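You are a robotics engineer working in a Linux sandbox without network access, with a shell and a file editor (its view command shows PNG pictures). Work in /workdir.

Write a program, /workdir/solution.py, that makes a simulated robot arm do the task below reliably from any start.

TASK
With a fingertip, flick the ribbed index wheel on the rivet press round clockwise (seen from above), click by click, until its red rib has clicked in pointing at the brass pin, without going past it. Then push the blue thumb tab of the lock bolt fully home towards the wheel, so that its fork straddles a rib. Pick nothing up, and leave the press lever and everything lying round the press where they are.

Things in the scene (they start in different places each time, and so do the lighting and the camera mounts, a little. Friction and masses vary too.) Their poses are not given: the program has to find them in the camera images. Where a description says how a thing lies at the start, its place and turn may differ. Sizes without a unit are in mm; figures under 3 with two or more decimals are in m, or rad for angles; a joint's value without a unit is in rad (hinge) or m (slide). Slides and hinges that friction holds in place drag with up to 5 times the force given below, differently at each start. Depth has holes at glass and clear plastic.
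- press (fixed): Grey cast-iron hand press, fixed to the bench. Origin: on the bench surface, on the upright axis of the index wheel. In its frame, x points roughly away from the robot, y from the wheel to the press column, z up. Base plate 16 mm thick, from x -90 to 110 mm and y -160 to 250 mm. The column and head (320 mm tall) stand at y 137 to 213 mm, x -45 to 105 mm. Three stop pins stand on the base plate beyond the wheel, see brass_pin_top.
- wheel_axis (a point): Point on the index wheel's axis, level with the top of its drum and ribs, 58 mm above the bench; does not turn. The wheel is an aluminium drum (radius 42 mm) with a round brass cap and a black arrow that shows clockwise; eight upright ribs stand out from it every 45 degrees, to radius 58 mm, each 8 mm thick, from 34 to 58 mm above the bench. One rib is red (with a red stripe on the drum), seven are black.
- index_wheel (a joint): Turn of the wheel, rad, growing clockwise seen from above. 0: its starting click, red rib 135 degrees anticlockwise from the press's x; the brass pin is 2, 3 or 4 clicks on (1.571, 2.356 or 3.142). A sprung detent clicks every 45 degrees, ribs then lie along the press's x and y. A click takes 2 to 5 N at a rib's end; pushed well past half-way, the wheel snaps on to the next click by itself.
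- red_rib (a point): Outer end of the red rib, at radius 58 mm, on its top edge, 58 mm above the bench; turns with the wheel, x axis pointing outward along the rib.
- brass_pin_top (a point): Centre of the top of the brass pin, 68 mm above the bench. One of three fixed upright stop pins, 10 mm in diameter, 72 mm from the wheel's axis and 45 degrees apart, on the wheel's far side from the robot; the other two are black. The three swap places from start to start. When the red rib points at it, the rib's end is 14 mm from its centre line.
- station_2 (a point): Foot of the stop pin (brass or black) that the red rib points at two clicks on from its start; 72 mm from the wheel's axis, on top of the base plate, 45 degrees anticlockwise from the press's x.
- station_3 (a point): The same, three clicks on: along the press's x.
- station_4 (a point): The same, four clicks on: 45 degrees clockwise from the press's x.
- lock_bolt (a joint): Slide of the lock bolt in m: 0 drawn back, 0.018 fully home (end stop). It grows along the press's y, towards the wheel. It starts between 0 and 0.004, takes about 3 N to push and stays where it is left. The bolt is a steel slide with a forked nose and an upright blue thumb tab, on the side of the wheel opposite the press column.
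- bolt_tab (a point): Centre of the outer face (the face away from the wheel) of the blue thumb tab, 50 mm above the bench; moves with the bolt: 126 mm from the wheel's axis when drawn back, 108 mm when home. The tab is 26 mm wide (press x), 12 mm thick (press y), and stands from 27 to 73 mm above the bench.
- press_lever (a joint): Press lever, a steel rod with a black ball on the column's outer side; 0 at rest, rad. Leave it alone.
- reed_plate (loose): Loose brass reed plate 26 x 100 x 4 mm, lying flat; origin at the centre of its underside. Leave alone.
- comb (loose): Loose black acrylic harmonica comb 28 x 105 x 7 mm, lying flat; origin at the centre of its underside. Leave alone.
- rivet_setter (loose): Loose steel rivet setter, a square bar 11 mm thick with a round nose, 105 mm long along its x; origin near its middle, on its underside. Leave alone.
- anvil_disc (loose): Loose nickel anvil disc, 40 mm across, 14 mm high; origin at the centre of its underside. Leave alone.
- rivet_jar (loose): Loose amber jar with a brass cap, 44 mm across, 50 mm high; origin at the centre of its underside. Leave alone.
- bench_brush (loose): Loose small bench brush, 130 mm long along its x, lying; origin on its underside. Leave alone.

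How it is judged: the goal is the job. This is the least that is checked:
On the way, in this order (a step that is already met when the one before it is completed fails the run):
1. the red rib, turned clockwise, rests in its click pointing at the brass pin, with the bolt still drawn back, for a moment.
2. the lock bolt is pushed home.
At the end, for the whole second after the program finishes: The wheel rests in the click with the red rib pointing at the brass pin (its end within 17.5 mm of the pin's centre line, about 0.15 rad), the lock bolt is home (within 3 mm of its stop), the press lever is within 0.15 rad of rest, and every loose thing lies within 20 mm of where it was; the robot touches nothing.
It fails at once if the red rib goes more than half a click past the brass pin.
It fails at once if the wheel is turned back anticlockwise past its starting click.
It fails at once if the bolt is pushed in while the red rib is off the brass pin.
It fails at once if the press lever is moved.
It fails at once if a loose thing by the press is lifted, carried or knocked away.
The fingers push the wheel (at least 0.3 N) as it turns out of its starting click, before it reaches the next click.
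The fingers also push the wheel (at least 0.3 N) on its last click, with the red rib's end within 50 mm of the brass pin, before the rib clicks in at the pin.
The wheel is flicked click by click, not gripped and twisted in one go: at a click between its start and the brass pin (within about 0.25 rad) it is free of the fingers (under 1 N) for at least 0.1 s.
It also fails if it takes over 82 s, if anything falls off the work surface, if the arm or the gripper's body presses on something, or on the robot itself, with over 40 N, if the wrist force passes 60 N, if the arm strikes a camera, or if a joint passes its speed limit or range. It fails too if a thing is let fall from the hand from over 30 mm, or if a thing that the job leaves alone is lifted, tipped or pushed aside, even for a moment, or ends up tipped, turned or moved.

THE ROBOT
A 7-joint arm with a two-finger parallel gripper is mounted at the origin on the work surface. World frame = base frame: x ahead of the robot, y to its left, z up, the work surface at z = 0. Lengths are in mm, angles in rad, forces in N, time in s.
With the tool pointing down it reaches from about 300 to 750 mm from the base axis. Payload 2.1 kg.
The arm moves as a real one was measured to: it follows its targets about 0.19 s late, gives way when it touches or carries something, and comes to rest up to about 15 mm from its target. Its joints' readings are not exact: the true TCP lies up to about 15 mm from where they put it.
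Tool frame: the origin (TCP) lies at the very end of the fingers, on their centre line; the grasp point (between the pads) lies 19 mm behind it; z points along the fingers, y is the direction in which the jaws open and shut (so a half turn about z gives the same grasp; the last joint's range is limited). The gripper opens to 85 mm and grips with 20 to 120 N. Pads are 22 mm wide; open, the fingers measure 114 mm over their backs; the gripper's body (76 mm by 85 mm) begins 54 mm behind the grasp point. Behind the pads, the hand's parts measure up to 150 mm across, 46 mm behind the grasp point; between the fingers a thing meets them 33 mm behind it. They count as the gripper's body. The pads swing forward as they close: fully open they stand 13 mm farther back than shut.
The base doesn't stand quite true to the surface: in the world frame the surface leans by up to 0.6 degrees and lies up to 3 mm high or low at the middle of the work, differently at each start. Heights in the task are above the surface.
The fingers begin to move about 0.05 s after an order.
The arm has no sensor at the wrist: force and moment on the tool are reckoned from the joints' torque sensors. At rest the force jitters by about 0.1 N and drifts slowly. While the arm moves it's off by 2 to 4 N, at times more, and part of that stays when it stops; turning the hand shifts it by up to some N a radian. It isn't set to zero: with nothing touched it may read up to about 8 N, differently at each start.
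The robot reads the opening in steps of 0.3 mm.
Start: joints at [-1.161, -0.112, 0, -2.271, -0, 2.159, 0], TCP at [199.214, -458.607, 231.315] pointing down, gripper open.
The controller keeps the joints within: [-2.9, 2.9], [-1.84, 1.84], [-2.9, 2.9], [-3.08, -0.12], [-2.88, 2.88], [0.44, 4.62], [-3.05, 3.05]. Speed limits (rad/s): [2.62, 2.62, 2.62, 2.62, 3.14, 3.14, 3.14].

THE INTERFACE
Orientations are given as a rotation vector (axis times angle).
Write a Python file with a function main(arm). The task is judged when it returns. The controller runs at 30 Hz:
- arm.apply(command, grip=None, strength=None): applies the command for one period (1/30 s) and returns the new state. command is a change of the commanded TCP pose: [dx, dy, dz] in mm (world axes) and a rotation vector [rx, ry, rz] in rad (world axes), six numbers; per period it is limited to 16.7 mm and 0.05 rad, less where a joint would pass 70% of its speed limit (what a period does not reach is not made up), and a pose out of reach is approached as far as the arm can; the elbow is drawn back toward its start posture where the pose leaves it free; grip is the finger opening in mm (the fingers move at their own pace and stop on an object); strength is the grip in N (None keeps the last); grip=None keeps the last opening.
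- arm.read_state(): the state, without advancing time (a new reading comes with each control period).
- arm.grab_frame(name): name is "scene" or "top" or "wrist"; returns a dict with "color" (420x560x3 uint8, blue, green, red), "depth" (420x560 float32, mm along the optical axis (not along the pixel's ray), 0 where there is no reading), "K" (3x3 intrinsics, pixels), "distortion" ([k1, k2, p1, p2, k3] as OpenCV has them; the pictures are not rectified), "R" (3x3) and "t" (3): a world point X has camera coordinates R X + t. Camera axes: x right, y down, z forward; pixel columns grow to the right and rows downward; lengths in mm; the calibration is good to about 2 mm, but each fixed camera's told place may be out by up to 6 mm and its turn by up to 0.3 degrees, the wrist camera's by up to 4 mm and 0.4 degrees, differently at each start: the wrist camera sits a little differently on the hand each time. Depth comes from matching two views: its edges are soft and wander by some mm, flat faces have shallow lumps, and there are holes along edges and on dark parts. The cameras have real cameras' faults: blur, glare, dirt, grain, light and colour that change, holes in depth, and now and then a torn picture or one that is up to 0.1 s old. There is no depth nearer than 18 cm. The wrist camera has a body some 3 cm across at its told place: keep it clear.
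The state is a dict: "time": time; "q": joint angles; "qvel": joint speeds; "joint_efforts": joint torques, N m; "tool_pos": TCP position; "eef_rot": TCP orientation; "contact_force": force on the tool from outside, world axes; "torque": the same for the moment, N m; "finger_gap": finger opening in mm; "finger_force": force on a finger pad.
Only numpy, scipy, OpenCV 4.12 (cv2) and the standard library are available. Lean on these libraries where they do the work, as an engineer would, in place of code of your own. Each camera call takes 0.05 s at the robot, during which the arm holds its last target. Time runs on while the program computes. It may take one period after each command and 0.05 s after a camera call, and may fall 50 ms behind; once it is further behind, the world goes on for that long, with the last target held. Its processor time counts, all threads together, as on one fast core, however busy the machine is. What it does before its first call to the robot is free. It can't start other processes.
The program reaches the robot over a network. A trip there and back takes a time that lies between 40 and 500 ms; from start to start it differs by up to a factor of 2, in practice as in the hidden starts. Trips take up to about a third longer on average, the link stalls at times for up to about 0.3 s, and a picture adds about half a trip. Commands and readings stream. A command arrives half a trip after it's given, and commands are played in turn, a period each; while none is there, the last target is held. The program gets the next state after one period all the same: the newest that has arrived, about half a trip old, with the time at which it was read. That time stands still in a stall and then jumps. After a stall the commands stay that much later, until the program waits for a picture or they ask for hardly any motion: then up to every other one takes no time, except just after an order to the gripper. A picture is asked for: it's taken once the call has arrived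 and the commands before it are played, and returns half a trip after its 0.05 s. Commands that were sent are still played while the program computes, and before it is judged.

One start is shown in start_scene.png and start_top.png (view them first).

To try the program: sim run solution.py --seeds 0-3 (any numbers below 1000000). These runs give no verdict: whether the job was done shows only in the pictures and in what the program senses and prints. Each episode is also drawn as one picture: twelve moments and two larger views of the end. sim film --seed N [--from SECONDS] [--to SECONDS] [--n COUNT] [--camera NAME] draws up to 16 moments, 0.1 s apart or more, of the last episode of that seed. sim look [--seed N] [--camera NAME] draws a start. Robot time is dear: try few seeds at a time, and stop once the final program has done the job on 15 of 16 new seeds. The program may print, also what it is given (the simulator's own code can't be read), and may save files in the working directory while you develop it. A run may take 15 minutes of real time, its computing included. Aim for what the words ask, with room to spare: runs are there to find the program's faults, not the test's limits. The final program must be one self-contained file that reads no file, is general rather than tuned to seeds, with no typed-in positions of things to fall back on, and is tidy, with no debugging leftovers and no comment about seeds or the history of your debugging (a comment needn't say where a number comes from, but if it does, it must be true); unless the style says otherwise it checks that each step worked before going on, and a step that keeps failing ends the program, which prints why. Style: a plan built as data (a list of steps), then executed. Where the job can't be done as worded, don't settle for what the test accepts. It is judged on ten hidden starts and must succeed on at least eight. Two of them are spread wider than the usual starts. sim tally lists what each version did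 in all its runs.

View /workdir/start_scene.png

View /workdir/start_top.png

```bash
cd /workdir; ls -la; sim --help; sim run --help; sim look --help; sim film --help; nproc
```

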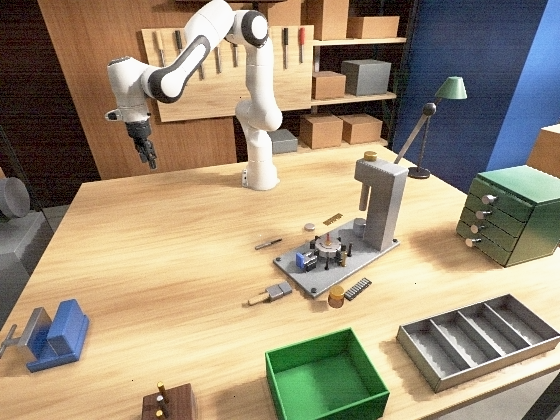

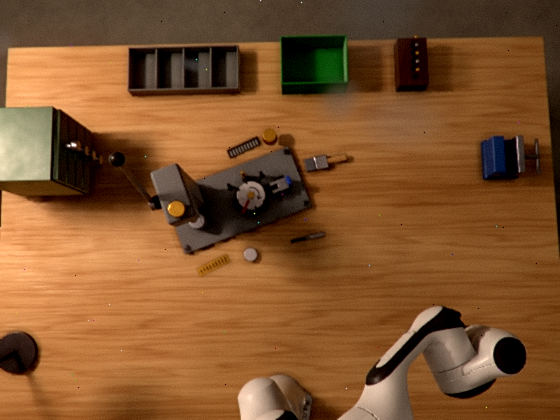

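```text
total 808
drwxr-xr-x  3 agent agent   4096 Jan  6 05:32 .
drwxr-xr-x 23 root  root    4096 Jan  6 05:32 ..
drwxr-xr-x  2 agent agent   4096 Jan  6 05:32 pics
-rw-r--r--  1 agent agent 445910 Jan  1  1970 start_scene.png
-rw-r--r--  1 agent agent 366298 Jan  1  1970 start_top.png
usage: sim [-h] {run,look,film,tally} ...

positional arguments:
  {run,look,film,tally}

options:
  -h, --help            show this help message and exit
usage: sim run [-h] [--seeds SEEDS] [--film] program

positional arguments:
  program

options:
  -h, --help     show this help message and exit
  --seeds SEEDS
  --film
usage: sim look [-h] [--seed SEED] [--camera CAMERA]

options:
  -h, --help       show this help message and exit
  --seed SEED
  --camera CAMERA
usage: sim film [-h] [--seed SEED] [--from START] [--to STOP] [--n N]
                [--camera CAMERA]

options:
  -h, --help       show this help message and exit
  --seed SEED
  --from START
  --to STOP
  --n N
  --camera CAMERA
4
```

```bash
cd /workdir; for s in 1 2 3; do sim look --seed $s --camera top; done; sim look --seed 1 --camera wrist; ls pics; python3 -c "import cv2,scipy;print(cv2.__version__,scipy.__version__)"; python3 -c "import matplotlib"
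```

```text
picture: /workdir/pics/look_1.png
picture: /workdir/pics/look_2.png
picture: /workdir/pics/look_3.png
picture: /workdir/pics/look_4.png
look_1.png
look_2.png
look_3.png
look_4.png
4.12.0 1.16.1
Traceback (most recent call last):
  File "<string>", line 1, in <module>
    import matplotlib
ModuleNotFoundError: No module named 'matplotlib'
```

```bash
cd /workdir; python3 -c "
import cv2,numpy as np
im=[cv2.imread(f'pics/look_{i}.png') for i in (1,2,3,4)]
print([i.shape for i in im])
cv2.imwrite('m.png',np.vstack([np.hstack(im[:2]),np.hstack(im[2:])]))"
```

View /workdir/m.png

```text
[(420, 560, 3), (420, 560, 3), (420, 560, 3), (420, 560, 3)]
```

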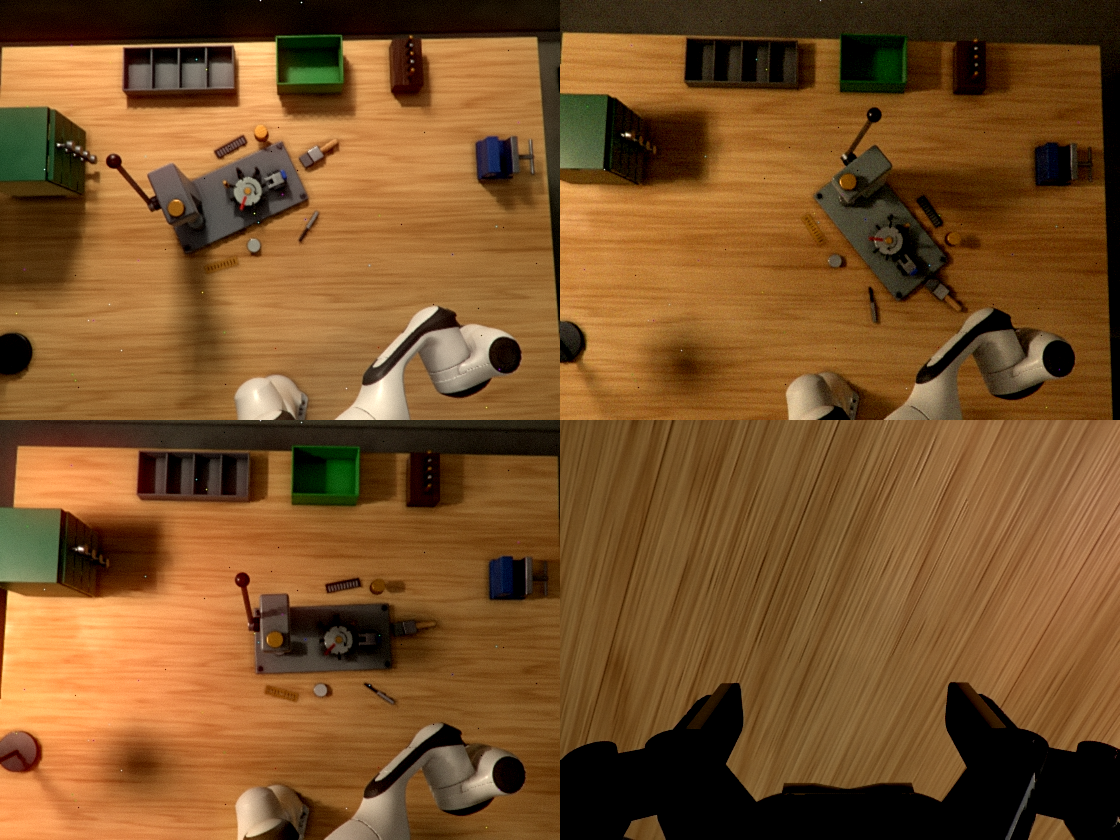

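```bash
cd /workdir; mkdir -p data; cat > cap.py <<'E'
import pickle,time,numpy as np,os
def main(arm):
    d={'s':arm.read_state()}
    for n in('top','scene','wrist'): d[n]=arm.grab_frame(n)
    d['top2']=arm.grab_frame('top')
    for i in range(40): s=arm.apply([0]*6,grip=0)
    d['s2']=s; d['wrist2']=arm.grab_frame('wrist')
    k=len(os.listdir('/workdir/data'))
    pickle.dump(d,open(f'/workdir/data/c{k}.pk','wb'))
    print(k,d['s'],s)
    for n in('top','scene','wrist'): print(n,d[n]['K'],d[n]['distortion'],d[n]['R'],-d[n]['R'].T@d[n]['t'])
E
sim run cap.py --seeds 0-3; ls data
```

```text
seed 0: ran (3.93 s)
  peaks (forces smoothed over 0.04 s; joint_speed as a share of its limit): {'wrist_N': 0.09, 'joint_speed': 0.0}
  printed:
    3 {'time': 0.0, 'q': array([-1.16101736e+00, -1.12565052e-01,  1.37665828e-04, -2.27007237e+00,
           -2.59479093e-07,  2.15934542e+00,  3.65332265e-05]), 'qvel': array([-0.00350348, -0.00112752, -0.00297617, -0.00020997,  0.00166326,
            0.00492197,  0.00035887]), 'joint_efforts': array([ -1.67323825, -28.76743566,  -1.74608043,  25.36868558,
             0.35116256,   3.19183325,   0.09801247]), 'tool_pos': array([ 199.44544527, -458.99411817,  232.14053777]), 'eef_rot': array([ 2.62618069e+00, -1.72231210e+00,  2.40015382e-03]), 'contact_force': array([ 2.05519065,  2.68760841, -4.42121013]), 'torque': array([ 0.41534546, -0.14447258,  0.10426486]), 'finger_force': 0.0, 'finger_gap': 85.536} {'time': 2.2917, 'q': array([-1.16100129e+00, -1.12549817e-01,  1.25313461e-04, -2.27008755e+00,
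           -9.85575220e-06,  2.15939797e+00, -2.94564527e-05]), 'qvel': array([ 0.00012705, -0.00067285,  0.00063072, -0.00237   , -0.00045318,
            0.00108025,  0.00170473]), 'joint_efforts': array([ -1.67644225, -28.80121883,  -1.7970004 ,  25.38227258,
             0.33044085,   3.19063593,   0.06791055]), 'tool_pos': array([ 199.4483842 , -459.00019841,  232.13067111]), 'eef_rot': array([ 2.62623056e+00, -1.72220376e+00,  2.42345969e-03]), 'contact_force': array([ 2.05598063,  2.79852095, -4.5504531 ]), 'torque': array([ 0.42310382, -0.15524399,  0.10928915]), 'finger_force': 0.0, 'finger_gap': 0.0}
    top [[529.43333333   0.         294.2       ]
     [  0.         529.43333333 221.98333333]
     [  0.           0.           1.        ]] [-0.0024  0.      0.      0.      0.    ] [[-0.00734427 -0.9999639  -0.0042725 ]
     [-0.9949038   0.00773664 -0.10053148]
     [ 0.10056091  0.0035124  -0.9949247 ]] [ 361.11562268  -76.27077882 1582.68883032]
    scene [[305.08333333   0.         279.79166667]
     [  0.         305.08333333 209.79166667]
     [  0.           0.           1.        ]] [0. 0. 0. 0. 0.] [[ 0.28063531  0.95975736  0.01047078]
     [ 0.50290301 -0.1377407  -0.85329717]
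     [-0.81751599  0.2447311  -0.52131977]] [1294.59049527 -297.14439339  677.73132814]
    wrist [[342.46625   0.      279.59625]
     [  0.      341.97625 205.88625]
     [  0.        0.        1.     ]] [-5.494e-02  6.203e-02  2.200e-04 -4.000e-05 -2.105e-02] [[ 0.91698711  0.39891563 -0.00098077]
     [ 0.38487115 -0.88405107  0.26519409]
     [ 0.10492302 -0.24355703 -0.96419455]] [ 168.31488108 -399.82741757  374.83163906]
seed 1: ran (4.06 s)
  peaks (forces smoothed over 0.04 s; joint_speed as a share of its limit): {'wrist_N': 0.09, 'joint_speed': 0.0}
  printed:
    1 {'time': 0.0, 'q': array([-1.16099604e+00, -1.12545928e-01,  3.66817297e-05, -2.27009673e+00,
            6.36992902e-06,  2.15940737e+00, -9.61281878e-06]), 'qvel': array([-3.11095915e-03, -4.11368349e-05,  3.85273155e-03,  2.84964263e-03,
            2.16781451e-03,  2.27512992e-03,  8.89316686e-04]), 'joint_efforts': array([  0.88162236, -27.20603572,   0.8328429 ,  22.36321424,
             0.72758553,   2.07042249,  -0.0361062 ]), 'tool_pos': array([ 199.41337802, -459.01361127,  232.12539331]), 'eef_rot': array([ 2.62615243e+00, -1.72236222e+00,  2.43882281e-03]), 'contact_force': array([ 0.05144107, -3.46229796, -1.16435502]), 'torque': array([ 0.00305225,  0.00377038, -0.02502937]), 'finger_force': 0.0, 'finger_gap': 85.536} {'time': 2.3833, 'q': array([-1.16100712e+00, -1.12533304e-01,  5.33079950e-05, -2.27010839e+00,
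            4.45834085e-06,  2.15937839e+00,  3.77749890e-06]), 'qvel': array([-0.00174173, -0.00203576, -0.00034429, -0.00302496, -0.00230575,
           -0.00226151, -0.00071126]), 'joint_efforts': array([  0.9648469 , -27.14322814,   0.84648956,  22.29150008,
             0.73265856,   2.06169871,  -0.04587071]), 'tool_pos': array([ 199.40966244, -458.99959196,  232.11121776]), 'eef_rot': array([ 2.62616855e+00, -1.72238574e+00,  2.36594833e-03]), 'contact_force': array([ 0.04702881, -3.48942169, -1.11433025]), 'torque': array([-0.00510275,  0.00577303, -0.02993166]), 'finger_force': 0.0, 'finger_gap': 0.0}
    top [[529.43333333   0.         294.2       ]
     [  0.         529.43333333 221.98333333]
     [  0.           0.           1.        ]] [-0.0024  0.      0.      0.      0.    ] [[-0.02011466 -0.99979305 -0.0030417 ]
     [-0.99479194  0.02031792 -0.09988081]
     [ 0.09992194  0.00101679 -0.99499476]] [ 356.60307065  -56.01087956 1602.20176007]
    scene [[305.08333333   0.         279.79166667]
     [  0.         305.08333333 209.79166667]
     [  0.           0.           1.        ]] [0. 0. 0. 0. 0.] [[ 0.31059816  0.95052479  0.00560503]
     [ 0.46475262 -0.14671579 -0.87320071]
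     [-0.82917657  0.27381948 -0.48732854]] [1302.51473132 -314.43497321  631.48676448]
    wrist [[342.46625   0.      279.59625]
     [  0.      341.97625 205.88625]
     [  0.        0.        1.     ]] [-5.494e-02  6.203e-02  2.200e-04 -4.000e-05 -2.105e-02] [[ 0.91701511  0.39885127 -0.00097308]
     [ 0.38480713 -0.88407867  0.26519498]
     [ 0.10491307 -0.24356225 -0.96419432]] [ 168.28715238 -399.83862433  374.83446816]
seed 2: ran (3.69 s)
  peaks (forces smoothed over 0.04 s; joint_speed as a share of its limit): {'wrist_N': 0.07, 'joint_speed': 0.0}
  printed:
    0 {'time': 0.0, 'q': array([-1.16096078e+00, -1.12542090e-01,  1.36858290e-04, -2.27007441e+00,
           -1.88619595e-05,  2.15942618e+00,  5.93058187e-06]), 'qvel': array([ 0.00226682,  0.00165931,  0.00178375, -0.00312583,  0.00138633,
            0.00076933, -0.00044755]), 'joint_efforts': array([-5.82176731e-04, -2.83754766e+01, -8.48076059e-02,  2.43306984e+01,
            4.32147835e-01,  2.59810386e+00,  4.59044685e-03]), 'tool_pos': array([ 199.47566201, -459.00219588,  232.1352701 ]), 'eef_rot': array([ 2.62622761e+00, -1.72216130e+00,  2.46010922e-03]), 'contact_force': array([-0.16494821, -0.57929036, -4.03370976]), 'torque': array([ 0.11881908, -0.29791195,  0.0367569 ]), 'finger_force': 0.0, 'finger_gap': 85.536} {'time': 2.1333, 'q': array([-1.16098242e+00, -1.12540435e-01,  1.11140714e-04, -2.27010666e+00,
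           -1.39490440e-05,  2.15944763e+00,  9.82292984e-06]), 'qvel': array([ 0.00057741, -0.00071221, -0.0016903 ,  0.00046361,  0.00300483,
            0.00146922, -0.00386809]), 'joint_efforts': array([-8.86489322e-03, -2.83552483e+01, -6.08549540e-02,  2.42827231e+01,
            4.74808643e-01,  2.60142626e+00,  6.02893306e-03]), 'tool_pos': array([ 199.45197451, -459.00394611,  232.12170013]), 'eef_rot': array([ 2.62619184e+00, -1.72223889e+00,  2.44972998e-03]), 'contact_force': array([-0.14637184, -0.67776498, -3.92208113]), 'torque': array([ 0.11403673, -0.29066022,  0.04417754]), 'finger_force': 0.0, 'finger_gap': 0.0}
    top [[529.43333333   0.         294.2       ]
     [  0.         529.43333333 221.98333333]
     [  0.           0.           1.        ]] [-0.0024  0.      0.      0.      0.    ] [[ 0.01453814 -0.99978898  0.01451356]
     [-0.99413706 -0.0160083  -0.10693569]
     [ 0.10714546 -0.01287382 -0.99416   ]] [ 351.93881991  -51.07707549 1605.67523179]
    scene [[305.08333333   0.         279.79166667]
     [  0.         305.08333333 209.79166667]
     [  0.           0.           1.        ]] [0. 0. 0. 0. 0.] [[ 0.27053277  0.96262558 -0.01280715]
     [ 0.49477956 -0.15043824 -0.85589808]
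     [-0.82583607  0.22521176 -0.51698593]] [1312.61132011 -291.80343303  661.51738835]
    wrist [[342.46625   0.      279.59625]
     [  0.      341.97625 205.88625]
     [  0.        0.        1.     ]] [-5.494e-02  6.203e-02  2.200e-04 -4.000e-05 -2.105e-02] [[ 0.91697985  0.39893231 -0.00098269]
     [ 0.38488776 -0.88404401  0.26519354]
     [ 0.10492553 -0.24355535 -0.9641947 ]] [ 168.32663954 -399.82525309  374.83732074]
seed 3: ran (4.14 s)
  peaks (forces smoothed over 0.04 s; joint_speed as a share of its limit): {'wrist_N': 0.09, 'joint_speed': 0.0}
  printed:
    2 {'time': 0.0, 'q': array([-1.16097905e+00, -1.12551192e-01,  1.55348072e-04, -2.27007721e+00,
            3.78828814e-05,  2.15939521e+00,  1.31568193e-05]), 'qvel': array([ 0.00027709,  0.00202096, -0.00038544, -0.00205969,  0.00020882,
           -0.00253735,  0.0001367 ]), 'joint_efforts': array([ -1.17634291, -25.79789127,  -1.32310372,  21.87446903,
             0.54898432,   2.12335188,   0.06266563]), 'tool_pos': array([ 199.48154652, -458.98987936,  232.13581051]), 'eef_rot': array([ 2.62623727e+00, -1.72224007e+00,  2.46663123e-03]), 'contact_force': array([1.54222962, 0.59181963, 1.31209188]), 'torque': array([-0.01453811, -0.11169   ,  0.0615543 ]), 'finger_force': 0.0, 'finger_gap': 85.536} {'time': 2.4333, 'q': array([-1.16095159e+00, -1.12571288e-01,  1.65677847e-04, -2.27007797e+00,
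            2.61023932e-05,  2.15937035e+00,  4.52522939e-05]), 'qvel': array([ 0.00151582,  0.00151381,  0.00029426,  0.00198299,  0.00024526,
            0.00123646, -0.00434293]), 'joint_efforts': array([ -1.08014008, -25.83850862,  -1.22949884,  21.91784738,
             0.54310977,   2.09180101,   0.04811642]), 'tool_pos': array([ 199.49466525, -458.97843942,  232.14332082]), 'eef_rot': array([ 2.62624267e+00, -1.72222077e+00,  2.44998511e-03]), 'contact_force': array([1.52500085, 0.49698973, 1.23281882]), 'torque': array([-0.01147618, -0.10124377,  0.06330855]), 'finger_force': 0.0, 'finger_gap': 0.0}
    top [[529.43333333   0.         294.2       ]
     [  0.         529.43333333 221.98333333]
     [  0.           0.           1.        ]] [-0.0024  0.      0.      0.      0.    ] [[ 0.02343122 -0.99969115 -0.0082814 ]
     [-0.9956465  -0.02258728 -0.09043156]
     [ 0.09021657  0.01036427 -0.99586824]] [ 351.85629768  -61.35436754 1603.62741755]
    scene [[305.08333333   0.         279.79166667]
     [  0.         305.08333333 209.79166667]
     [  0.           0.           1.        ]] [0. 0. 0. 0. 0.] [[ 2.80681327e-01  9.59800700e-01 -7.80380180e-04]
     [ 5.04595799e-01 -1.48254066e-01 -8.50531487e-01]
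     [-8.16456411e-01  2.38334530e-01 -5.25923550e-01]] [1306.39420381 -304.56815168  668.57285462]
    wrist [[342.46625   0.      279.59625]
     [  0.      341.97625 205.88625]
     [  0.        0.        1.     ]] [-5.494e-02  6.203e-02  2.200e-04 -4.000e-05 -2.105e-02] [[ 0.91696146  0.39897457 -0.0009874 ]
     [ 0.38492915 -0.88402461  0.26519812]
     [ 0.10493442 -0.24355653 -0.96419344]] [ 168.34225752 -399.816949    374.83478598]
seed 0 drawn, picture: /workdir/pics/film_4_0.png
seed 1 drawn, picture: /workdir/pics/film_4_1.png
seed 2 drawn, picture: /workdir/pics/film_4_2.png
seed 3 drawn, picture: /workdir/pics/film_4_3.png
4 run
c0.pk
c1.pk
c2.pk
c3.pk
```

```bash
cd /workdir; cat > v1.py <<'E'
import pickle,cv2,numpy as np
from scipy.spatial.transform import Rotation as Ro
def cloud(f):
    v,u=np.mgrid[:420,:560]
    n=cv2.undistortPoints(np.stack([u,v],-1).reshape(-1,1,2).astype('f4'),f['K'],f['distortion']).reshape(420,560,2)
    P=np.dstack([n,np.ones((420,560))])*f['depth'][...,None]
    return (P-f['t'])@f['R']
rows=[]
for k in range(4):
    d=pickle.load(open(f'data/c{k}.pk','rb'))
    f=d['top'];P=cloud(f)
    z=cv2.applyColorMap(np.clip(P[...,2]*3+30,0,255).astype('u1'),cv2.COLORMAP_TURBO); z[f['depth']==0]=0
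    rows.append(np.hstack([cv2.resize(i[100:320,130:430],None,fx=2.2,fy=2.2,interpolation=cv2.INTER_CUBIC) for i in (f['color'],z)]))
    s=d['s2'];Rt=Ro.from_rotvec(s['eef_rot']).as_matrix();w=d['wrist2']
    print(Rt.T@(-w['R'].T@w['t']-s['tool_pos']),Rt.T@w['R'].T)
cv2.imwrite('m.png',np.vstack(rows))
cv2.imwrite('m2.png',np.vstack([np.hstack([pickle.load(open(f'data/c{k}.pk','rb'))['wrist2']['color'] for k in ks]) for ks in((0,1),(2,3))]))
E
python3 v1.py
```

View /workdir/m.png

View /workdir/m2.png

```text
[ -66.4118921    4.9651056 -142.8406222] [[-4.32115117e-04  9.64692231e-01  2.63379410e-01]
 [-9.99999448e-01 -6.69139587e-04  8.10233734e-04]
 [ 9.57863778e-04 -2.63378914e-01  9.64691987e-01]]
[ -66.40517796    4.97227893 -142.84327043] [[-4.30017982e-04  9.64671205e-01  2.63456412e-01]
 [-9.99999437e-01 -6.70434389e-04  8.22644659e-04]
 [ 9.70211853e-04 -2.63455910e-01  9.64670950e-01]]
[ -66.40952082    4.99105138 -142.81555814] [[-4.50738143e-04  9.64686168e-01  2.63401582e-01]
 [-9.99999409e-01 -6.95547210e-04  8.36163908e-04]
 [ 9.89843992e-04 -2.63401049e-01  9.64685911e-01]]
[ -66.41294808    4.97266307 -142.82456992] [[-3.81453255e-04  9.64686581e-01  2.63400182e-01]
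 [-9.99999469e-01 -6.20247447e-04  8.23428955e-04]
 [ 9.57724153e-04 -2.63399728e-01  9.64686305e-01]]
```

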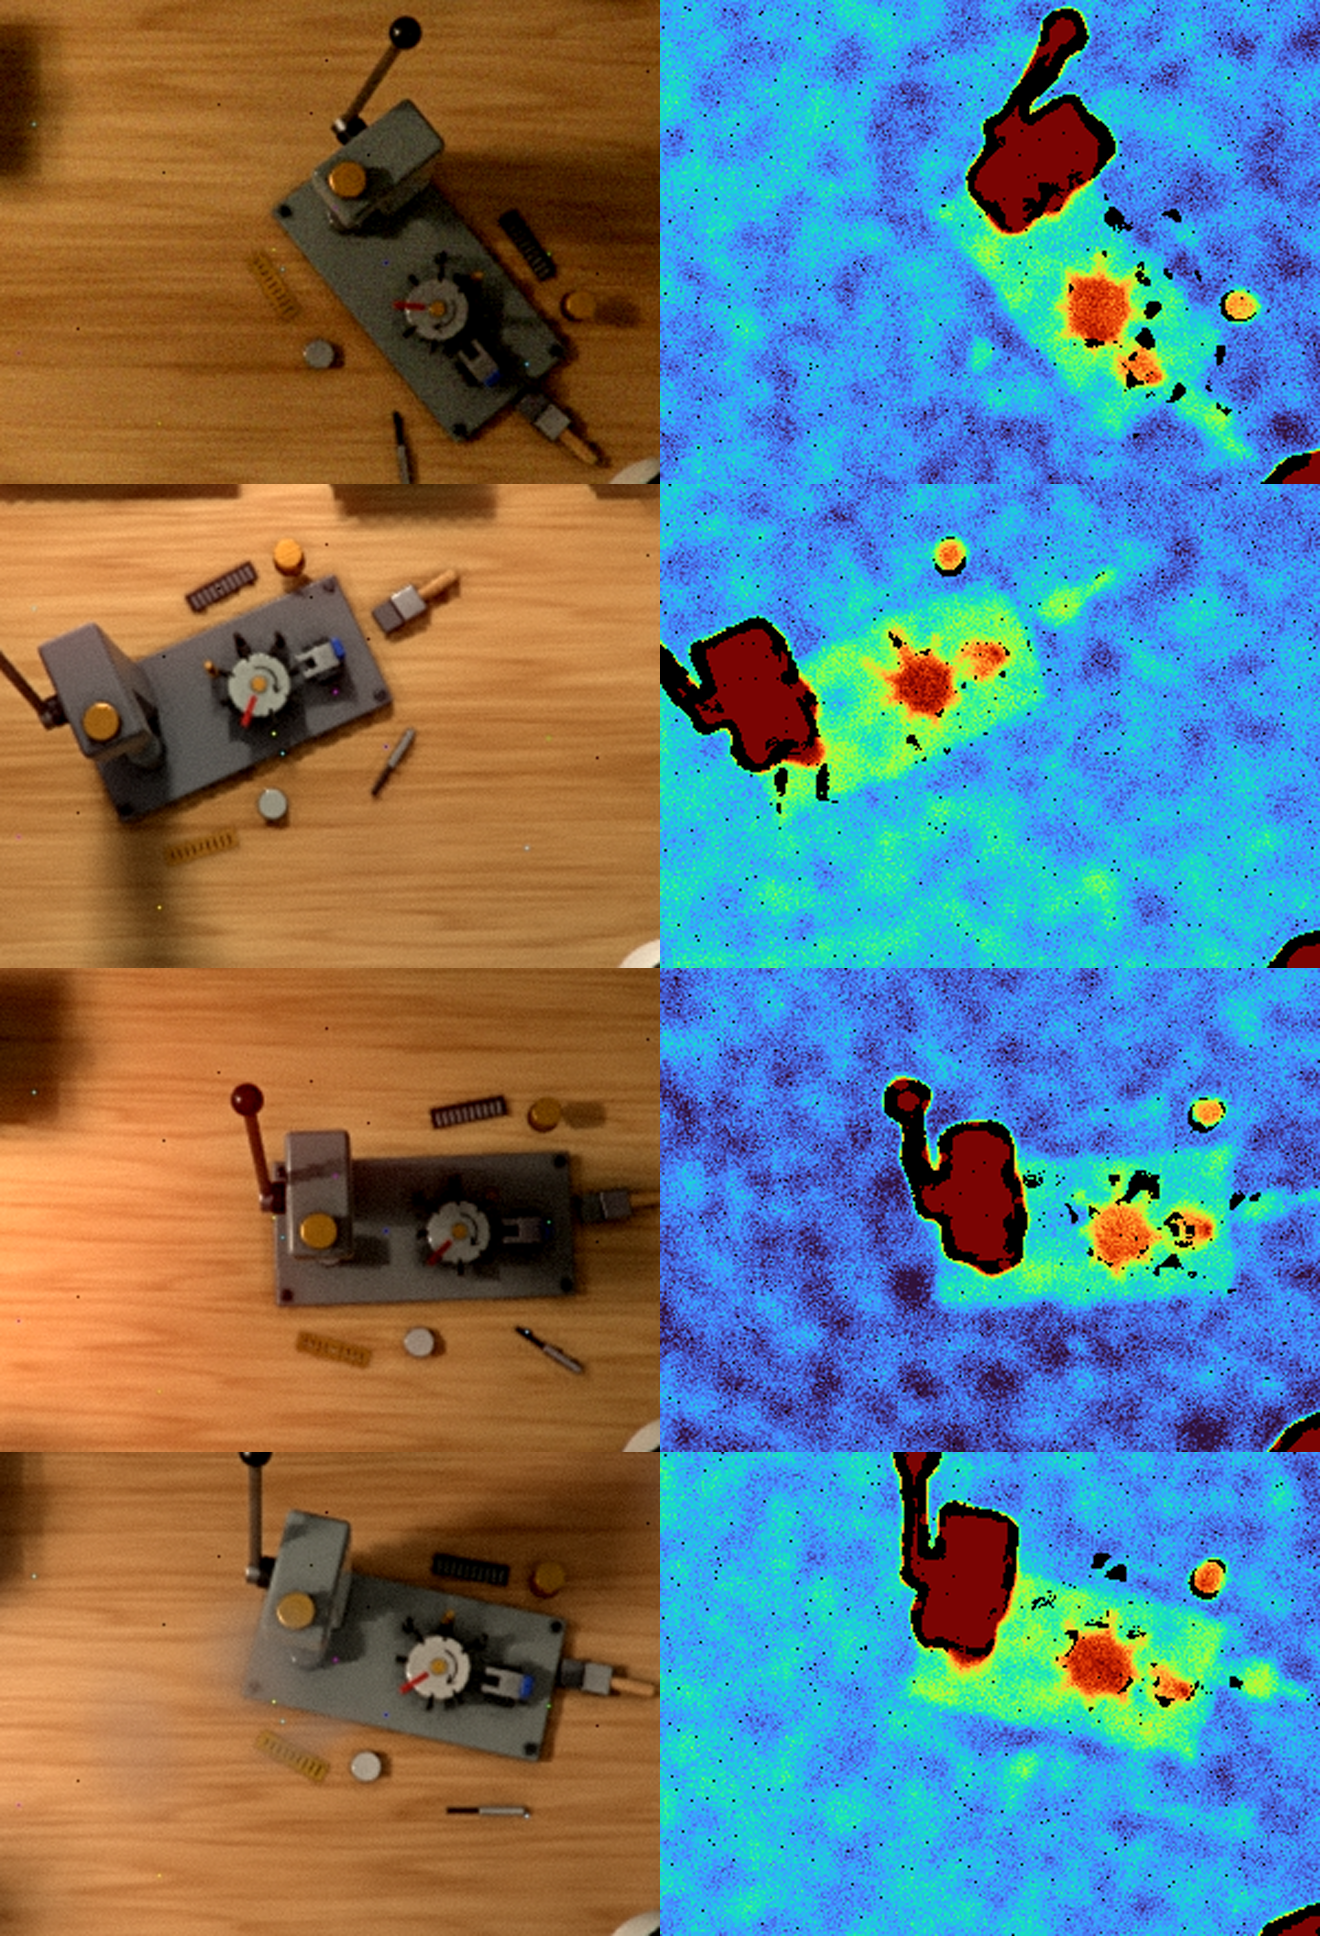

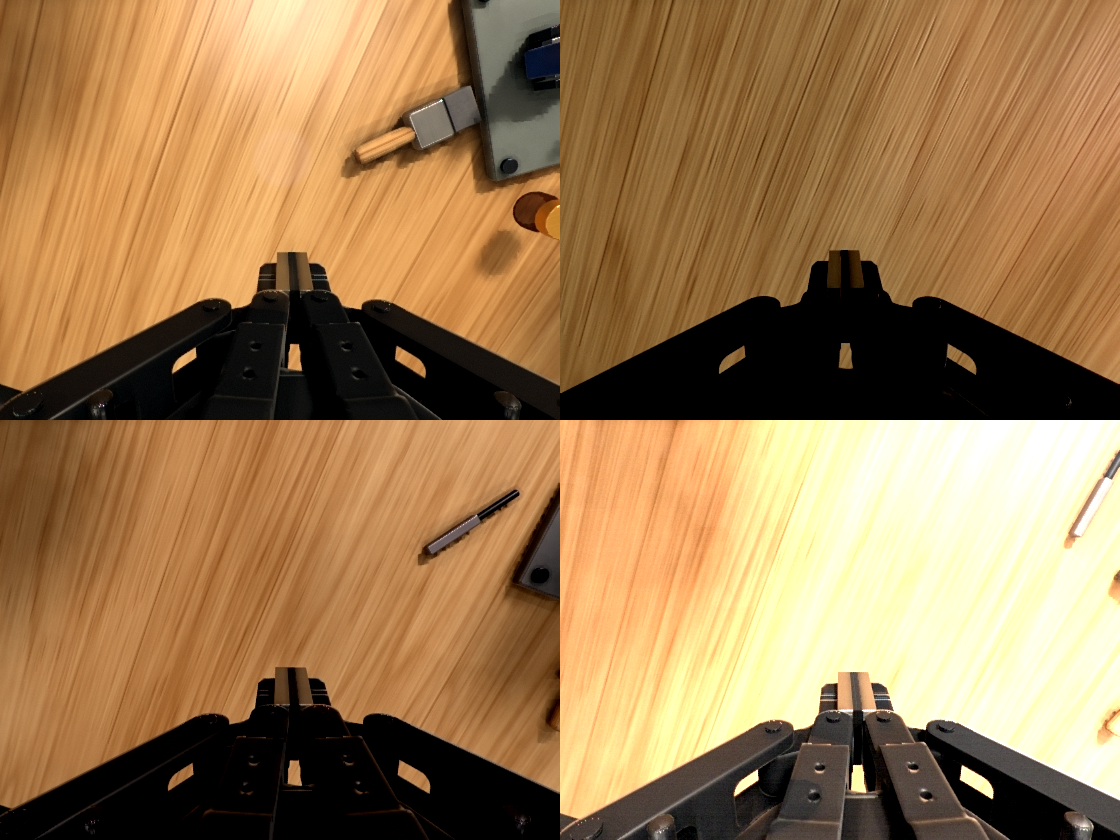

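```bash
cd /workdir; cat > lib.py <<'E'
import cv2,numpy as np
from scipy.spatial.transform import Rotation
def rot_z(a): return Rotation.from_rotvec([0,0,a]).as_matrix()
def cloud(f,step=1):
    v,u=np.mgrid[:420:step,:560:step]; d=f['depth'][::step,::step]; ok=d>0
    n=cv2.undistortPoints(np.stack([u[ok],v[ok]],-1).astype('f4')[:,None],f['K'],np.asarray(f['distortion']))[:,0]
    return (np.c_[n,np.ones(len(n))]*d[ok][:,None]-f['t'])@f['R']
def coarse(f):
    P=cloud(f); C=5.
    lo=np.array([0,-750.]); n=(220,300)
    ij=((P[:,:2]-lo)/C).astype(int); ok=((ij>=0)&(ij<n)).all(1); P,ij=P[ok],ij[ok]
    A=np.c_[P[:,:2],np.ones(len(P))]; m=abs(P[:,2])<25
    for tol in (10,7,7):
        c=np.linalg.lstsq(A[m][::7],P[m,2][::7],rcond=None)[0]; h=P[:,2]-A@c; m=abs(h)<tol
    layers=np.zeros(n+(3,),'f4')
    for k,(a,b) in enumerate([(8,30),(42,72),(290,345)]):
        m=(h>a)&(h<b); layers[ij[m,0],ij[m,1],k]=1
    g=np.arange(-56,57)*C; X,Y=np.meshgrid(g,g,indexing='ij'); best=(-1e9,)
    pad=cv2.copyMakeBorder(layers,56,56,56,56,cv2.BORDER_CONSTANT)
    for yaw in np.radians(np.arange(-100,101,4)):
        x=X*np.cos(yaw)+Y*np.sin(yaw); y=Y*np.cos(yaw)-X*np.sin(yaw); r=np.hypot(x,y)
        box=lambda x0,x1,y0,y1,g=0:(x>x0-g)&(x<x1+g)&(y>y0-g)&(y<y1+g)
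        T=[]
        for a,b in((box(-90,110,-160,250)&(r>60),box(-90,110,-160,250,25)),(r<48,r<85),(box(-45,105,137,213),box(-45,105,137,213,30))):
            b=b&~a; T.append(a/a.sum()-b/b.sum())
        s=cv2.matchTemplate(pad,np.dstack(T).astype('f4'),cv2.TM_CCORR)
        _,v,_,(j,i)=cv2.minMaxLoc(s)
        if v>best[0]: best=(v,yaw,lo+(np.array([i,j])+.5)*C)
    return best+(c@[*best[2],1],)
if __name__=='__main__':
    import pickle,time
    for k in range(4):
        d=pickle.load(open(f'data/c{k}.pk','rb'))
        for n in('top','top2'):
            t=time.process_time();b=coarse(d[n]);print(b,np.degrees(b[1]),np.degrees(np.arctan2(b[2][1],b[2][0])),time.process_time()-t)
E
python3 lib.py; for s in $(seq 10 25); do sim look --seed $s --camera top; done >looks; python3 -c "
import cv2,numpy as np
im=[cv2.imread(l.split()[-1])[60:380,100:460] for l in open('looks')]
cv2.imwrite('m.png',np.vstack([np.hstack(im[i:i+4]) for i in range(0,16,4)]))
import pickle
cv2.imwrite('m2.png',np.hstack([cv2.resize(pickle.load(open(f'data/c{k}.pk','rb'))[w]['color'][230:350,x:x+120],None,fx=5,fy=5,interpolation=cv2.INTER_CUBIC) for k,w,x in((3,'wrist2',230),(0,'wrist2',230),(3,'wrist',90))]))"; sim tally
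```

View /workdir/m.png

View /workdir/m2.png

```text
(2.0583741664886475, np.float64(-0.8377580409572782), array([ 467.5, -172.5]), np.float64(4.790432585823146)) -48.00000000000001 -20.253251787373845 1.0773711129999999
(2.0112814903259277, np.float64(-0.8377580409572782), array([ 467.5, -172.5]), np.float64(4.702936633570875)) -48.00000000000001 -20.253251787373845 1.057604972
(1.9800896644592285, np.float64(0.4188790204786391), array([607.5,  77.5]), np.float64(9.578433682661286)) 24.000000000000004 7.270068645373419 1.0316397349999997
(1.9798476696014404, np.float64(0.4188790204786391), array([607.5,  77.5]), np.float64(9.414773409935584)) 24.000000000000004 7.270068645373419 1.043005461
(1.873316764831543, np.float64(0.06981317007977318), array([ 497.5, -172.5]), np.float64(1.315726942719397)) 4.0 -19.123153315961705 1.048730269
(1.8708025217056274, np.float64(0.06981317007977318), array([ 502.5, -177.5]), np.float64(1.527572837533416)) 4.0 -19.45494395599818 1.035876418
(2.122847080230713, np.float64(-0.20943951023931956), array([ 587.5, -172.5]), np.float64(8.005797402147614)) -12.000000000000002 -16.36313675087477 1.047966335
(2.060410261154175, np.float64(-0.20943951023931956), array([ 587.5, -172.5]), np.float64(8.144760780665003)) -12.000000000000002 -16.36313675087477 1.0832180709999992
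version 1, cap.py: 4 runs, on seeds 0-3; peak wrist force 0 N, highest fall 0 mm, largest shift of a thing to be left alone 0 mm
The program as it stands hasn't run.
```

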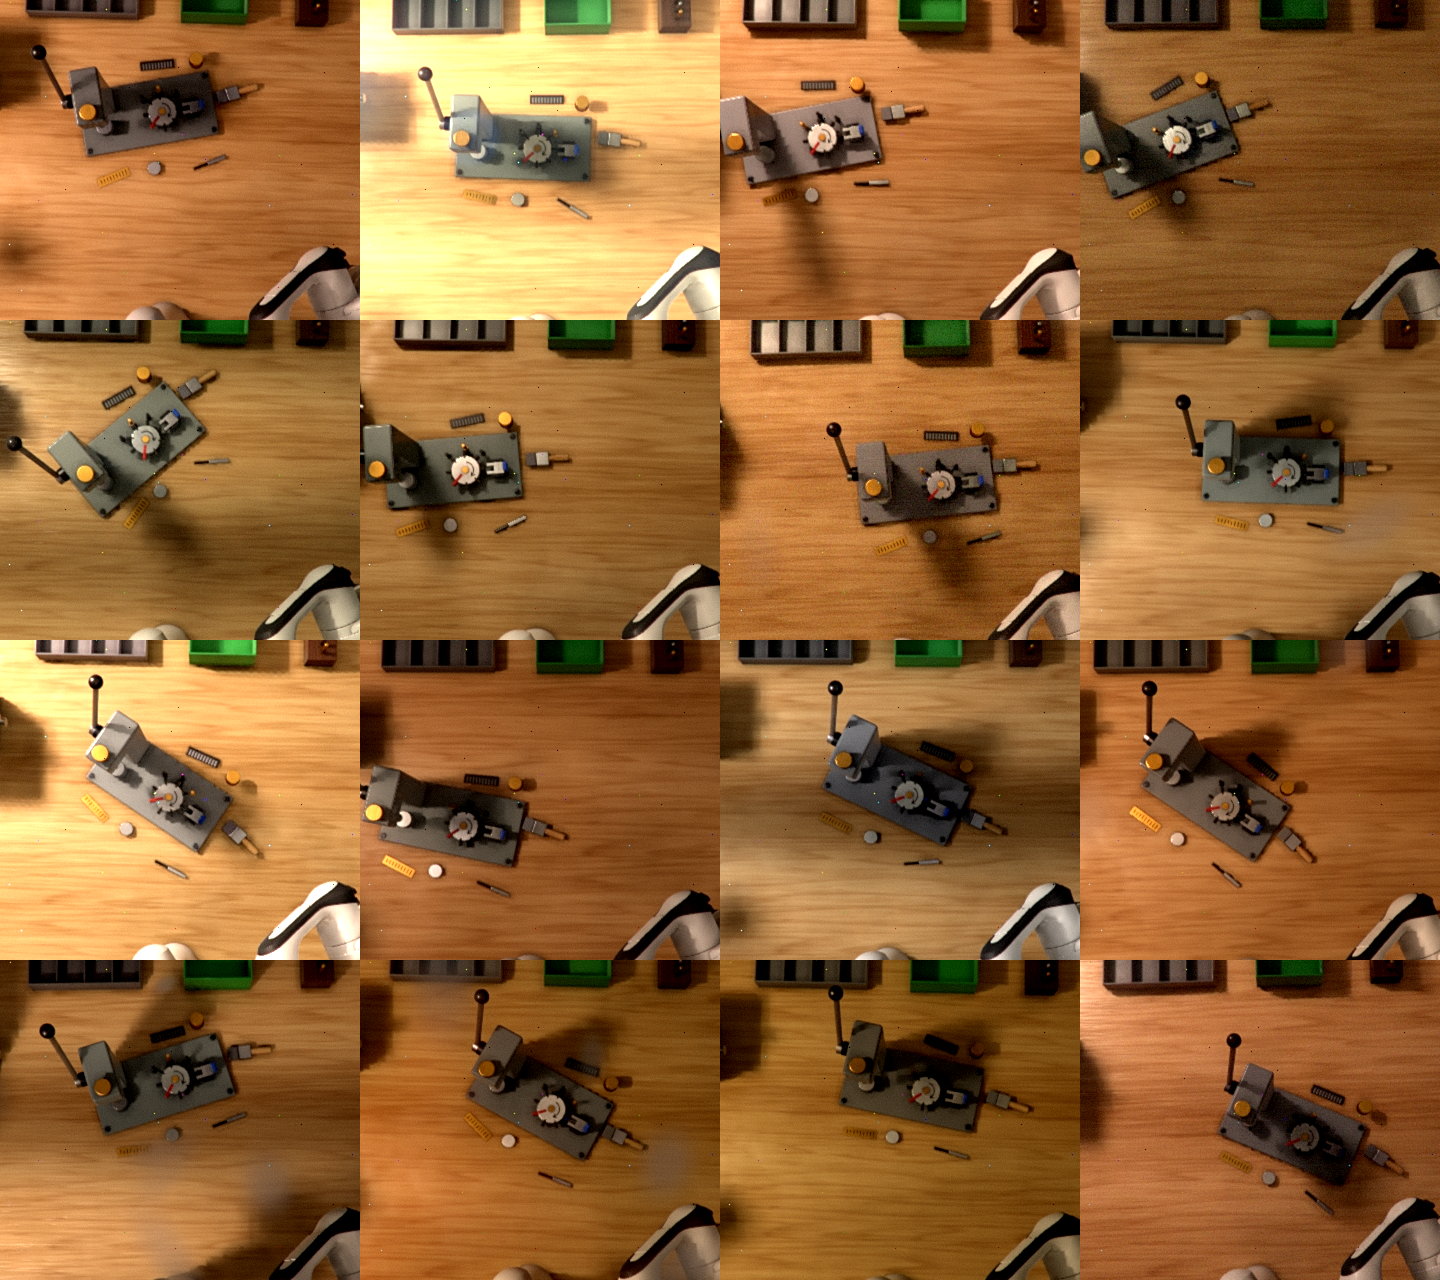

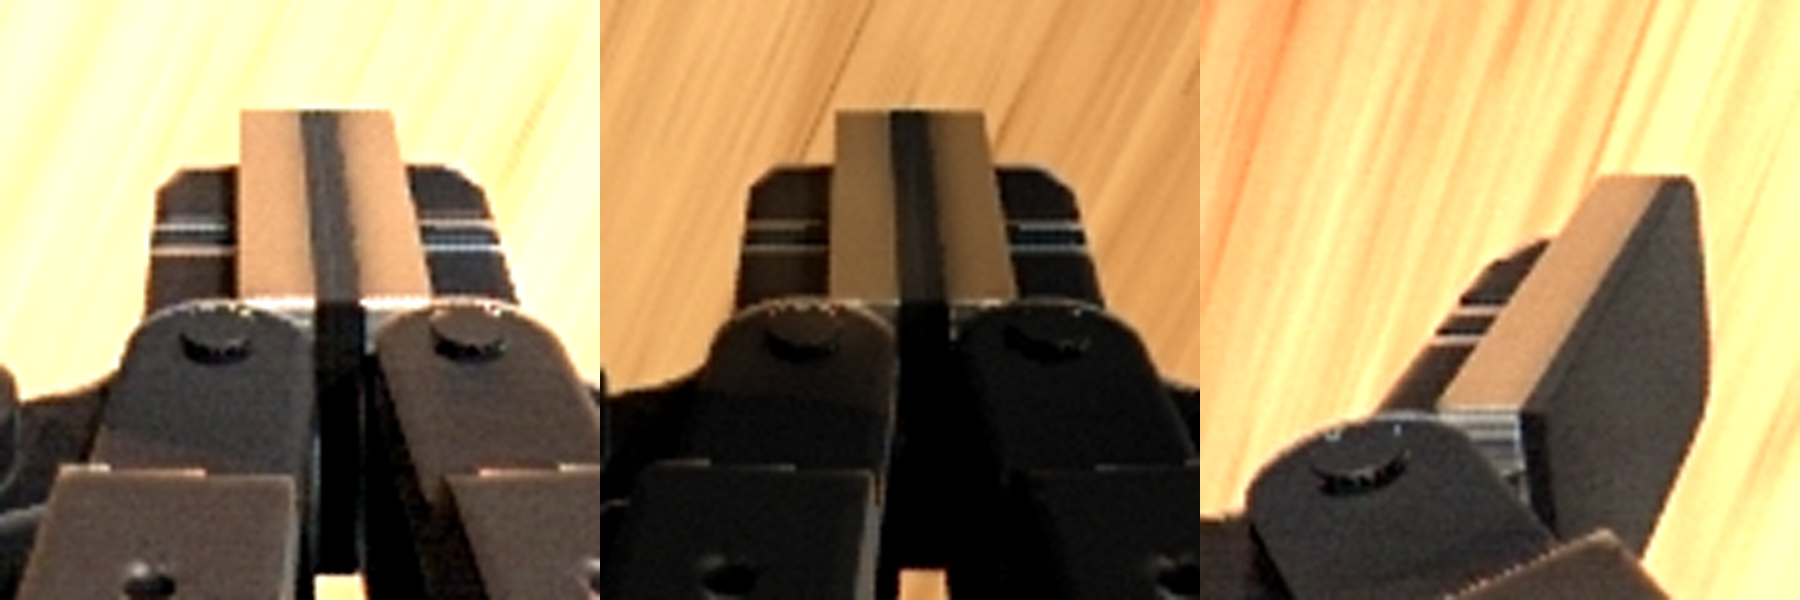

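```bash
cd /workdir; (sed '/^if __name__/,$d' lib.py; cat <<'E'
import pickle,os
def main(arm):
    s=arm.read_state(); log=[]; D={'log':log,'fr':[]}
    D['top']=arm.grab_frame('top'); _,yaw,c,z0=coarse(D['top']); D['coarse']=(yaw,c,z0)
    cmd=s['tool_pos'].copy(); R0=Rotation.from_rotvec(s['eef_rot']).as_matrix(); psi=[np.arctan2(R0[1,0],R0[0,0])]
    W=lambda p:np.r_[c,0]+rot_z(yaw)@p
    def step(d,r=0):
        cmd[:]+=d; psi[0]+=r; s=arm.apply([*d,0,0,r],grip=0); log.append((cmd.copy(),psi[0],s)); return s
    def go(p,T,ps=None,wait=.8):
        n=int(T*30); u=np.linspace(0,1,n+1); w=np.diff(u**3*(10-15*u+6*u*u)); d=p-cmd; r=0 if ps is None else ps-psi[0]
        for k in w: step(d*k,r*k)
        for k in range(int(wait*30)): s=step(np.zeros(3))
        print(np.round(s['tool_pos']-cmd,1),np.round((Rotation.from_rotvec(s['eef_rot'])*Rotation.from_matrix(rot_z(psi[0])@np.diag([1,-1,-1])).inv()).as_rotvec(),3),np.round(s['contact_force'],1),np.round(s['q'],2))
        return s
    def snap(s): D['fr'].append((arm.grab_frame('wrist'),s))
    az=np.arctan2(c[1],c[0]); rel=yaw-az
    q7=np.clip(np.pi-rel if rel>0 else -np.pi-rel,-2.85,2.85)
    ps=az-q7
    go(W([-20,-30,230]),5,ps)
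    snap(go(W([-20,-20,150]),1.2))
    snap(go(W([-55,-23,110]),1.2))
    snap(go(W([-55,-23,90]),.8))
    snap(go(W([-55,23,90]),1.5))
    snap(go(W([-55,-23,90]),1.5))
    for k in range(4): go(W([-55,-23+2*(k+1),90]),.2,wait=.6)
    snap(go(W([0,-150,105]),1.5))
    pickle.dump(D,open(f'/workdir/data/e{int(c[0])}_{int(c[1])}.pk','wb'))
E
) > ex1.py; sim run ex1.py --seeds 0-3
```

```text
seed 0: ran (25.34 s, 0.43 s of it while the program computed)
  peaks (forces smoothed over 0.04 s; joint_speed as a share of its limit): {'wrist_N': 1.34, 'joint_speed': 0.34}
  printed:
    [-0.3  1.4 -1.2] [ 0.002 -0.018  0.011] [ 3.5 -4.  -5.3] [-0.5   0.16  0.17 -1.95 -0.02  2.12  2.8 ]
    [-1.7  1.3  0.7] [0.011 0.014 0.012] [ 5.7 -2.9 -4.2] [-0.41  0.26  0.09 -2.01 -0.02  2.25  2.82]
    [ 2.6 -1.  -3. ] [0.003 0.019 0.002] [ 5.2 -4.5 -4.5] [-0.38  0.26  0.04 -2.14 -0.02  2.38  2.82]
    [-2.   0.   2.2] [-0.001  0.017  0.002] [ 5.4 -4.1 -3.7] [-0.36  0.27  0.03 -2.17 -0.02  2.43  2.82]
    [-0.4 -2.8  0.5] [-0.002  0.018  0.017] [ 3.7 -5.7 -5.1] [-0.28  0.27  0.03 -2.18 -0.02  2.43  2.88]
    [-2.9  1.6  0.5] [-0.008  0.02  -0.004] [ 4.9 -2.9 -5.4] [-0.32  0.27 -0.01 -2.18 -0.02  2.43  2.83]
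    [-3.3 -0.4  0.6] [-0.009  0.02  -0.004] [ 4.9 -3.  -5.4] [-0.32  0.27 -0.01 -2.18 -0.02  2.43  2.83]
    [-3.6 -1.8  0.5] [-0.008  0.02  -0.003] [ 4.7 -3.3 -5.5] [-0.32  0.27 -0.01 -2.18 -0.02  2.43  2.83]
    [-3.4 -2.1  0.5] [-0.008  0.02   0.   ] [ 4.5 -4.3 -5.5] [-0.32  0.27 -0.   -2.18 -0.02  2.43  2.83]
    [-3.3 -2.6  0.5] [-0.007  0.02   0.003] [ 4.2 -4.8 -5.6] [-0.32  0.27 -0.   -2.18 -0.02  2.43  2.83]
    [-2.  -0.7  0.3] [-0.023 -0.005 -0.006] [ 3.7 -3.4 -4.1] [-0.48  0.44 -0.04 -1.88  0.    2.33  2.62]
seed 1: ran (25.35 s, 0.44 s of it while the program computed)
  peaks (forces smoothed over 0.04 s; joint_speed as a share of its limit): {'wrist_N': 0.75, 'joint_speed': 0.35}
  printed:
    [ 0.1 -1.1 -1.8] [ 0.001 -0.016  0.011] [-5.9 -1.5  0.1] [-0.2   0.19  0.28 -1.92 -0.06  2.11  2.82]
    [-1.2 -3.1  0.3] [-0.01   0.016  0.016] [-3.2 -2.1  1.1] [-0.05  0.28  0.14 -1.98 -0.06  2.25  2.83]
    [ 3.3 -1.8 -3.2] [-0.013  0.018 -0.006] [-3.  -2.5 -0.6] [-0.    0.28  0.06 -2.11 -0.04  2.37  2.82]
    [-1.5 -2.2  2.2] [-0.013  0.015 -0.006] [-3.2 -3.2  0.6] [ 0.02  0.29  0.04 -2.14 -0.04  2.42  2.81]
    [ 3.4 -3.1 -3.4] [-0.011  0.018  0.018] [-3.2 -2.9 -1.7] [ 0.1   0.28  0.04 -2.18 -0.03  2.44  2.86]
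    [-4.9 -0.6  1.4] [-0.015  0.005 -0.004] [-5.1 -0.6 -1. ] [ 0.07  0.28 -0.01 -2.16 -0.02  2.44  2.81]
    [-4.  -2.5  1.4] [-0.015  0.005 -0.004] [-5.  -0.7 -0.9] [ 0.07  0.28 -0.01 -2.16 -0.02  2.44  2.81]
    [-3.2 -4.2  1.4] [-0.015  0.005 -0.004] [-5.1 -0.8 -1. ] [ 0.07  0.28 -0.01 -2.16 -0.02  2.44  2.81]
    [-2.5 -4.3  1.4] [-0.014  0.005 -0.002] [-4.7 -2.  -1.2] [ 0.07  0.28 -0.   -2.16 -0.02  2.44  2.81]
    [-1.8 -4.7  1.4] [-0.014  0.005  0.001] [-4.2 -2.9 -1.2] [ 0.07  0.28 -0.   -2.16 -0.02  2.44  2.81]
    [-1.3 -1.7  0.4] [-0.019 -0.014 -0.007] [-4.9 -0.7 -0. ] [-0.06  0.52 -0.03 -1.74 -0.    2.28  2.65]
seed 2: ran (24.92 s, 0.48 s of it while the program computed)
  peaks (forces smoothed over 0.04 s; joint_speed as a share of its limit): {'wrist_N': 0.78, 'joint_speed': 0.32}
  printed:
    [-6.1  1.4 -0. ] [-0.006  0.013 -0.01 ] [-3.7 -1.5 -3. ] [-0.44 -0.22  0.05 -2.39  0.    2.16 -2.68]
    [-1.9 -0.1  0.9] [0.004 0.016 0.009] [-2.6 -0.7 -3.1] [-0.41 -0.07  0.04 -2.45 -0.    2.36 -2.68]
    [-0.8 -1.3  1.3] [0.004 0.016 0.015] [-1.6 -1.6 -3.8] [-0.38 -0.07  0.03 -2.57 -0.    2.49 -2.66]
    [-1.8 -0.3  1.7] [0.005 0.014 0.014] [-1.1 -1.1 -2.6] [-0.37 -0.02  0.03 -2.59 -0.    2.55 -2.66]
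    [-4.3 -0.3  1.2] [0.002 0.003 0.013] [-2.5 -0.8 -4.3] [-0.3   0.03  0.04 -2.53  0.    2.55 -2.57]
    [ 3.5  2.7 -3.3] [ 0.007  0.02  -0.01 ] [-0.8 -0.2 -4.9] [-0.32  0.   -0.02 -2.57  0.    2.55 -2.63]
    [ 2.   1.2 -3.3] [ 0.007  0.02  -0.01 ] [-0.9  0.  -4.8] [-0.32  0.   -0.02 -2.57 -0.    2.55 -2.63]
    [ 0.9  0.4 -3.2] [ 0.007  0.019 -0.008] [-1.3 -0.3 -4.8] [-0.32  0.   -0.01 -2.57 -0.    2.55 -2.63]
    [ 0.   0.4 -3.2] [ 0.006  0.019 -0.005] [-1.9 -0.9 -5. ] [-0.32  0.   -0.01 -2.57  0.    2.56 -2.63]
    [-0.9  0.3 -3.1] [ 0.006  0.018 -0.002] [-2.1 -1.1 -5.1] [-0.32  0.   -0.01 -2.57 -0.    2.56 -2.63]
    [ 4.   1.8 -5.6] [-0.003 -0.01  -0.013] [-2.1 -0.2 -4.5] [-0.49 -0.02 -0.16 -2.57  0.    2.56 -2.94]
seed 3: ran (25.75 s, 0.47 s of it while the program computed)
  peaks (forces smoothed over 0.04 s; joint_speed as a share of its limit): {'wrist_N': 0.72, 'joint_speed': 0.32}
  printed:
    [-2.7  3.7 -0.4] [ 0.012 -0.008  0.009] [ 1.  -1.8 -0.1] [-0.62 -0.06  0.22 -2.22  0.03  2.16  2.64]
    [-0.9  3.   1.6] [0.02  0.009 0.008] [ 1.5 -1.5  1.3] [-0.51  0.06  0.12 -2.29  0.01  2.33  2.67]
    [0.2 3.2 1.6] [ 0.015  0.011 -0.016] [ 1.8 -1.5  1. ] [-0.47  0.06  0.05 -2.42  0.01  2.46  2.66]
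    [-0.6  3.6  1.7] [ 0.015  0.011 -0.017] [ 1.2 -1.3  1.1] [-0.45  0.1   0.04 -2.43  0.01  2.51  2.66]
    [ 2.1 -0.7 -3.4] [0.016 0.017 0.009] [ 0.3 -2.5 -0.8] [-0.38  0.07  0.04 -2.48  0.01  2.53  2.72]
    [-2.1  6.3  1.2] [ 0.006  0.001 -0.013] [0.9 1.  0.8] [-0.4   0.09 -0.01 -2.45  0.01  2.53  2.66]
    [-2.   4.3  1.2] [ 0.006  0.001 -0.013] [0.8 0.9 0.8] [-0.4   0.09 -0.01 -2.45  0.01  2.53  2.66]
    [-1.8  2.6  1.2] [ 0.006  0.001 -0.012] [0.9 0.9 0.9] [-0.4   0.09 -0.01 -2.45  0.01  2.53  2.66]
    [-1.   1.9  1.2] [ 0.006  0.001 -0.009] [ 0.9 -0.3  0.9] [-0.4   0.09 -0.01 -2.45  0.01  2.53  2.66]
    [-0.3  1.2  1.2] [ 0.007  0.001 -0.006] [ 0.9 -1.1  0.7] [-0.4   0.09 -0.01 -2.45  0.01  2.53  2.66]
    [-0.1  1.8  0.1] [-0.015 -0.01  -0.009] [ 0.9 -0.2  0.1] [-0.52  0.34 -0.04 -2.04  0.01  2.39  2.51]
seed 0 drawn, picture: /workdir/pics/film_8_0.png
seed 1 drawn, picture: /workdir/pics/film_8_1.png
seed 2 drawn, picture: /workdir/pics/film_8_2.png
seed 3 drawn, picture: /workdir/pics/film_8_3.png
4 run
```

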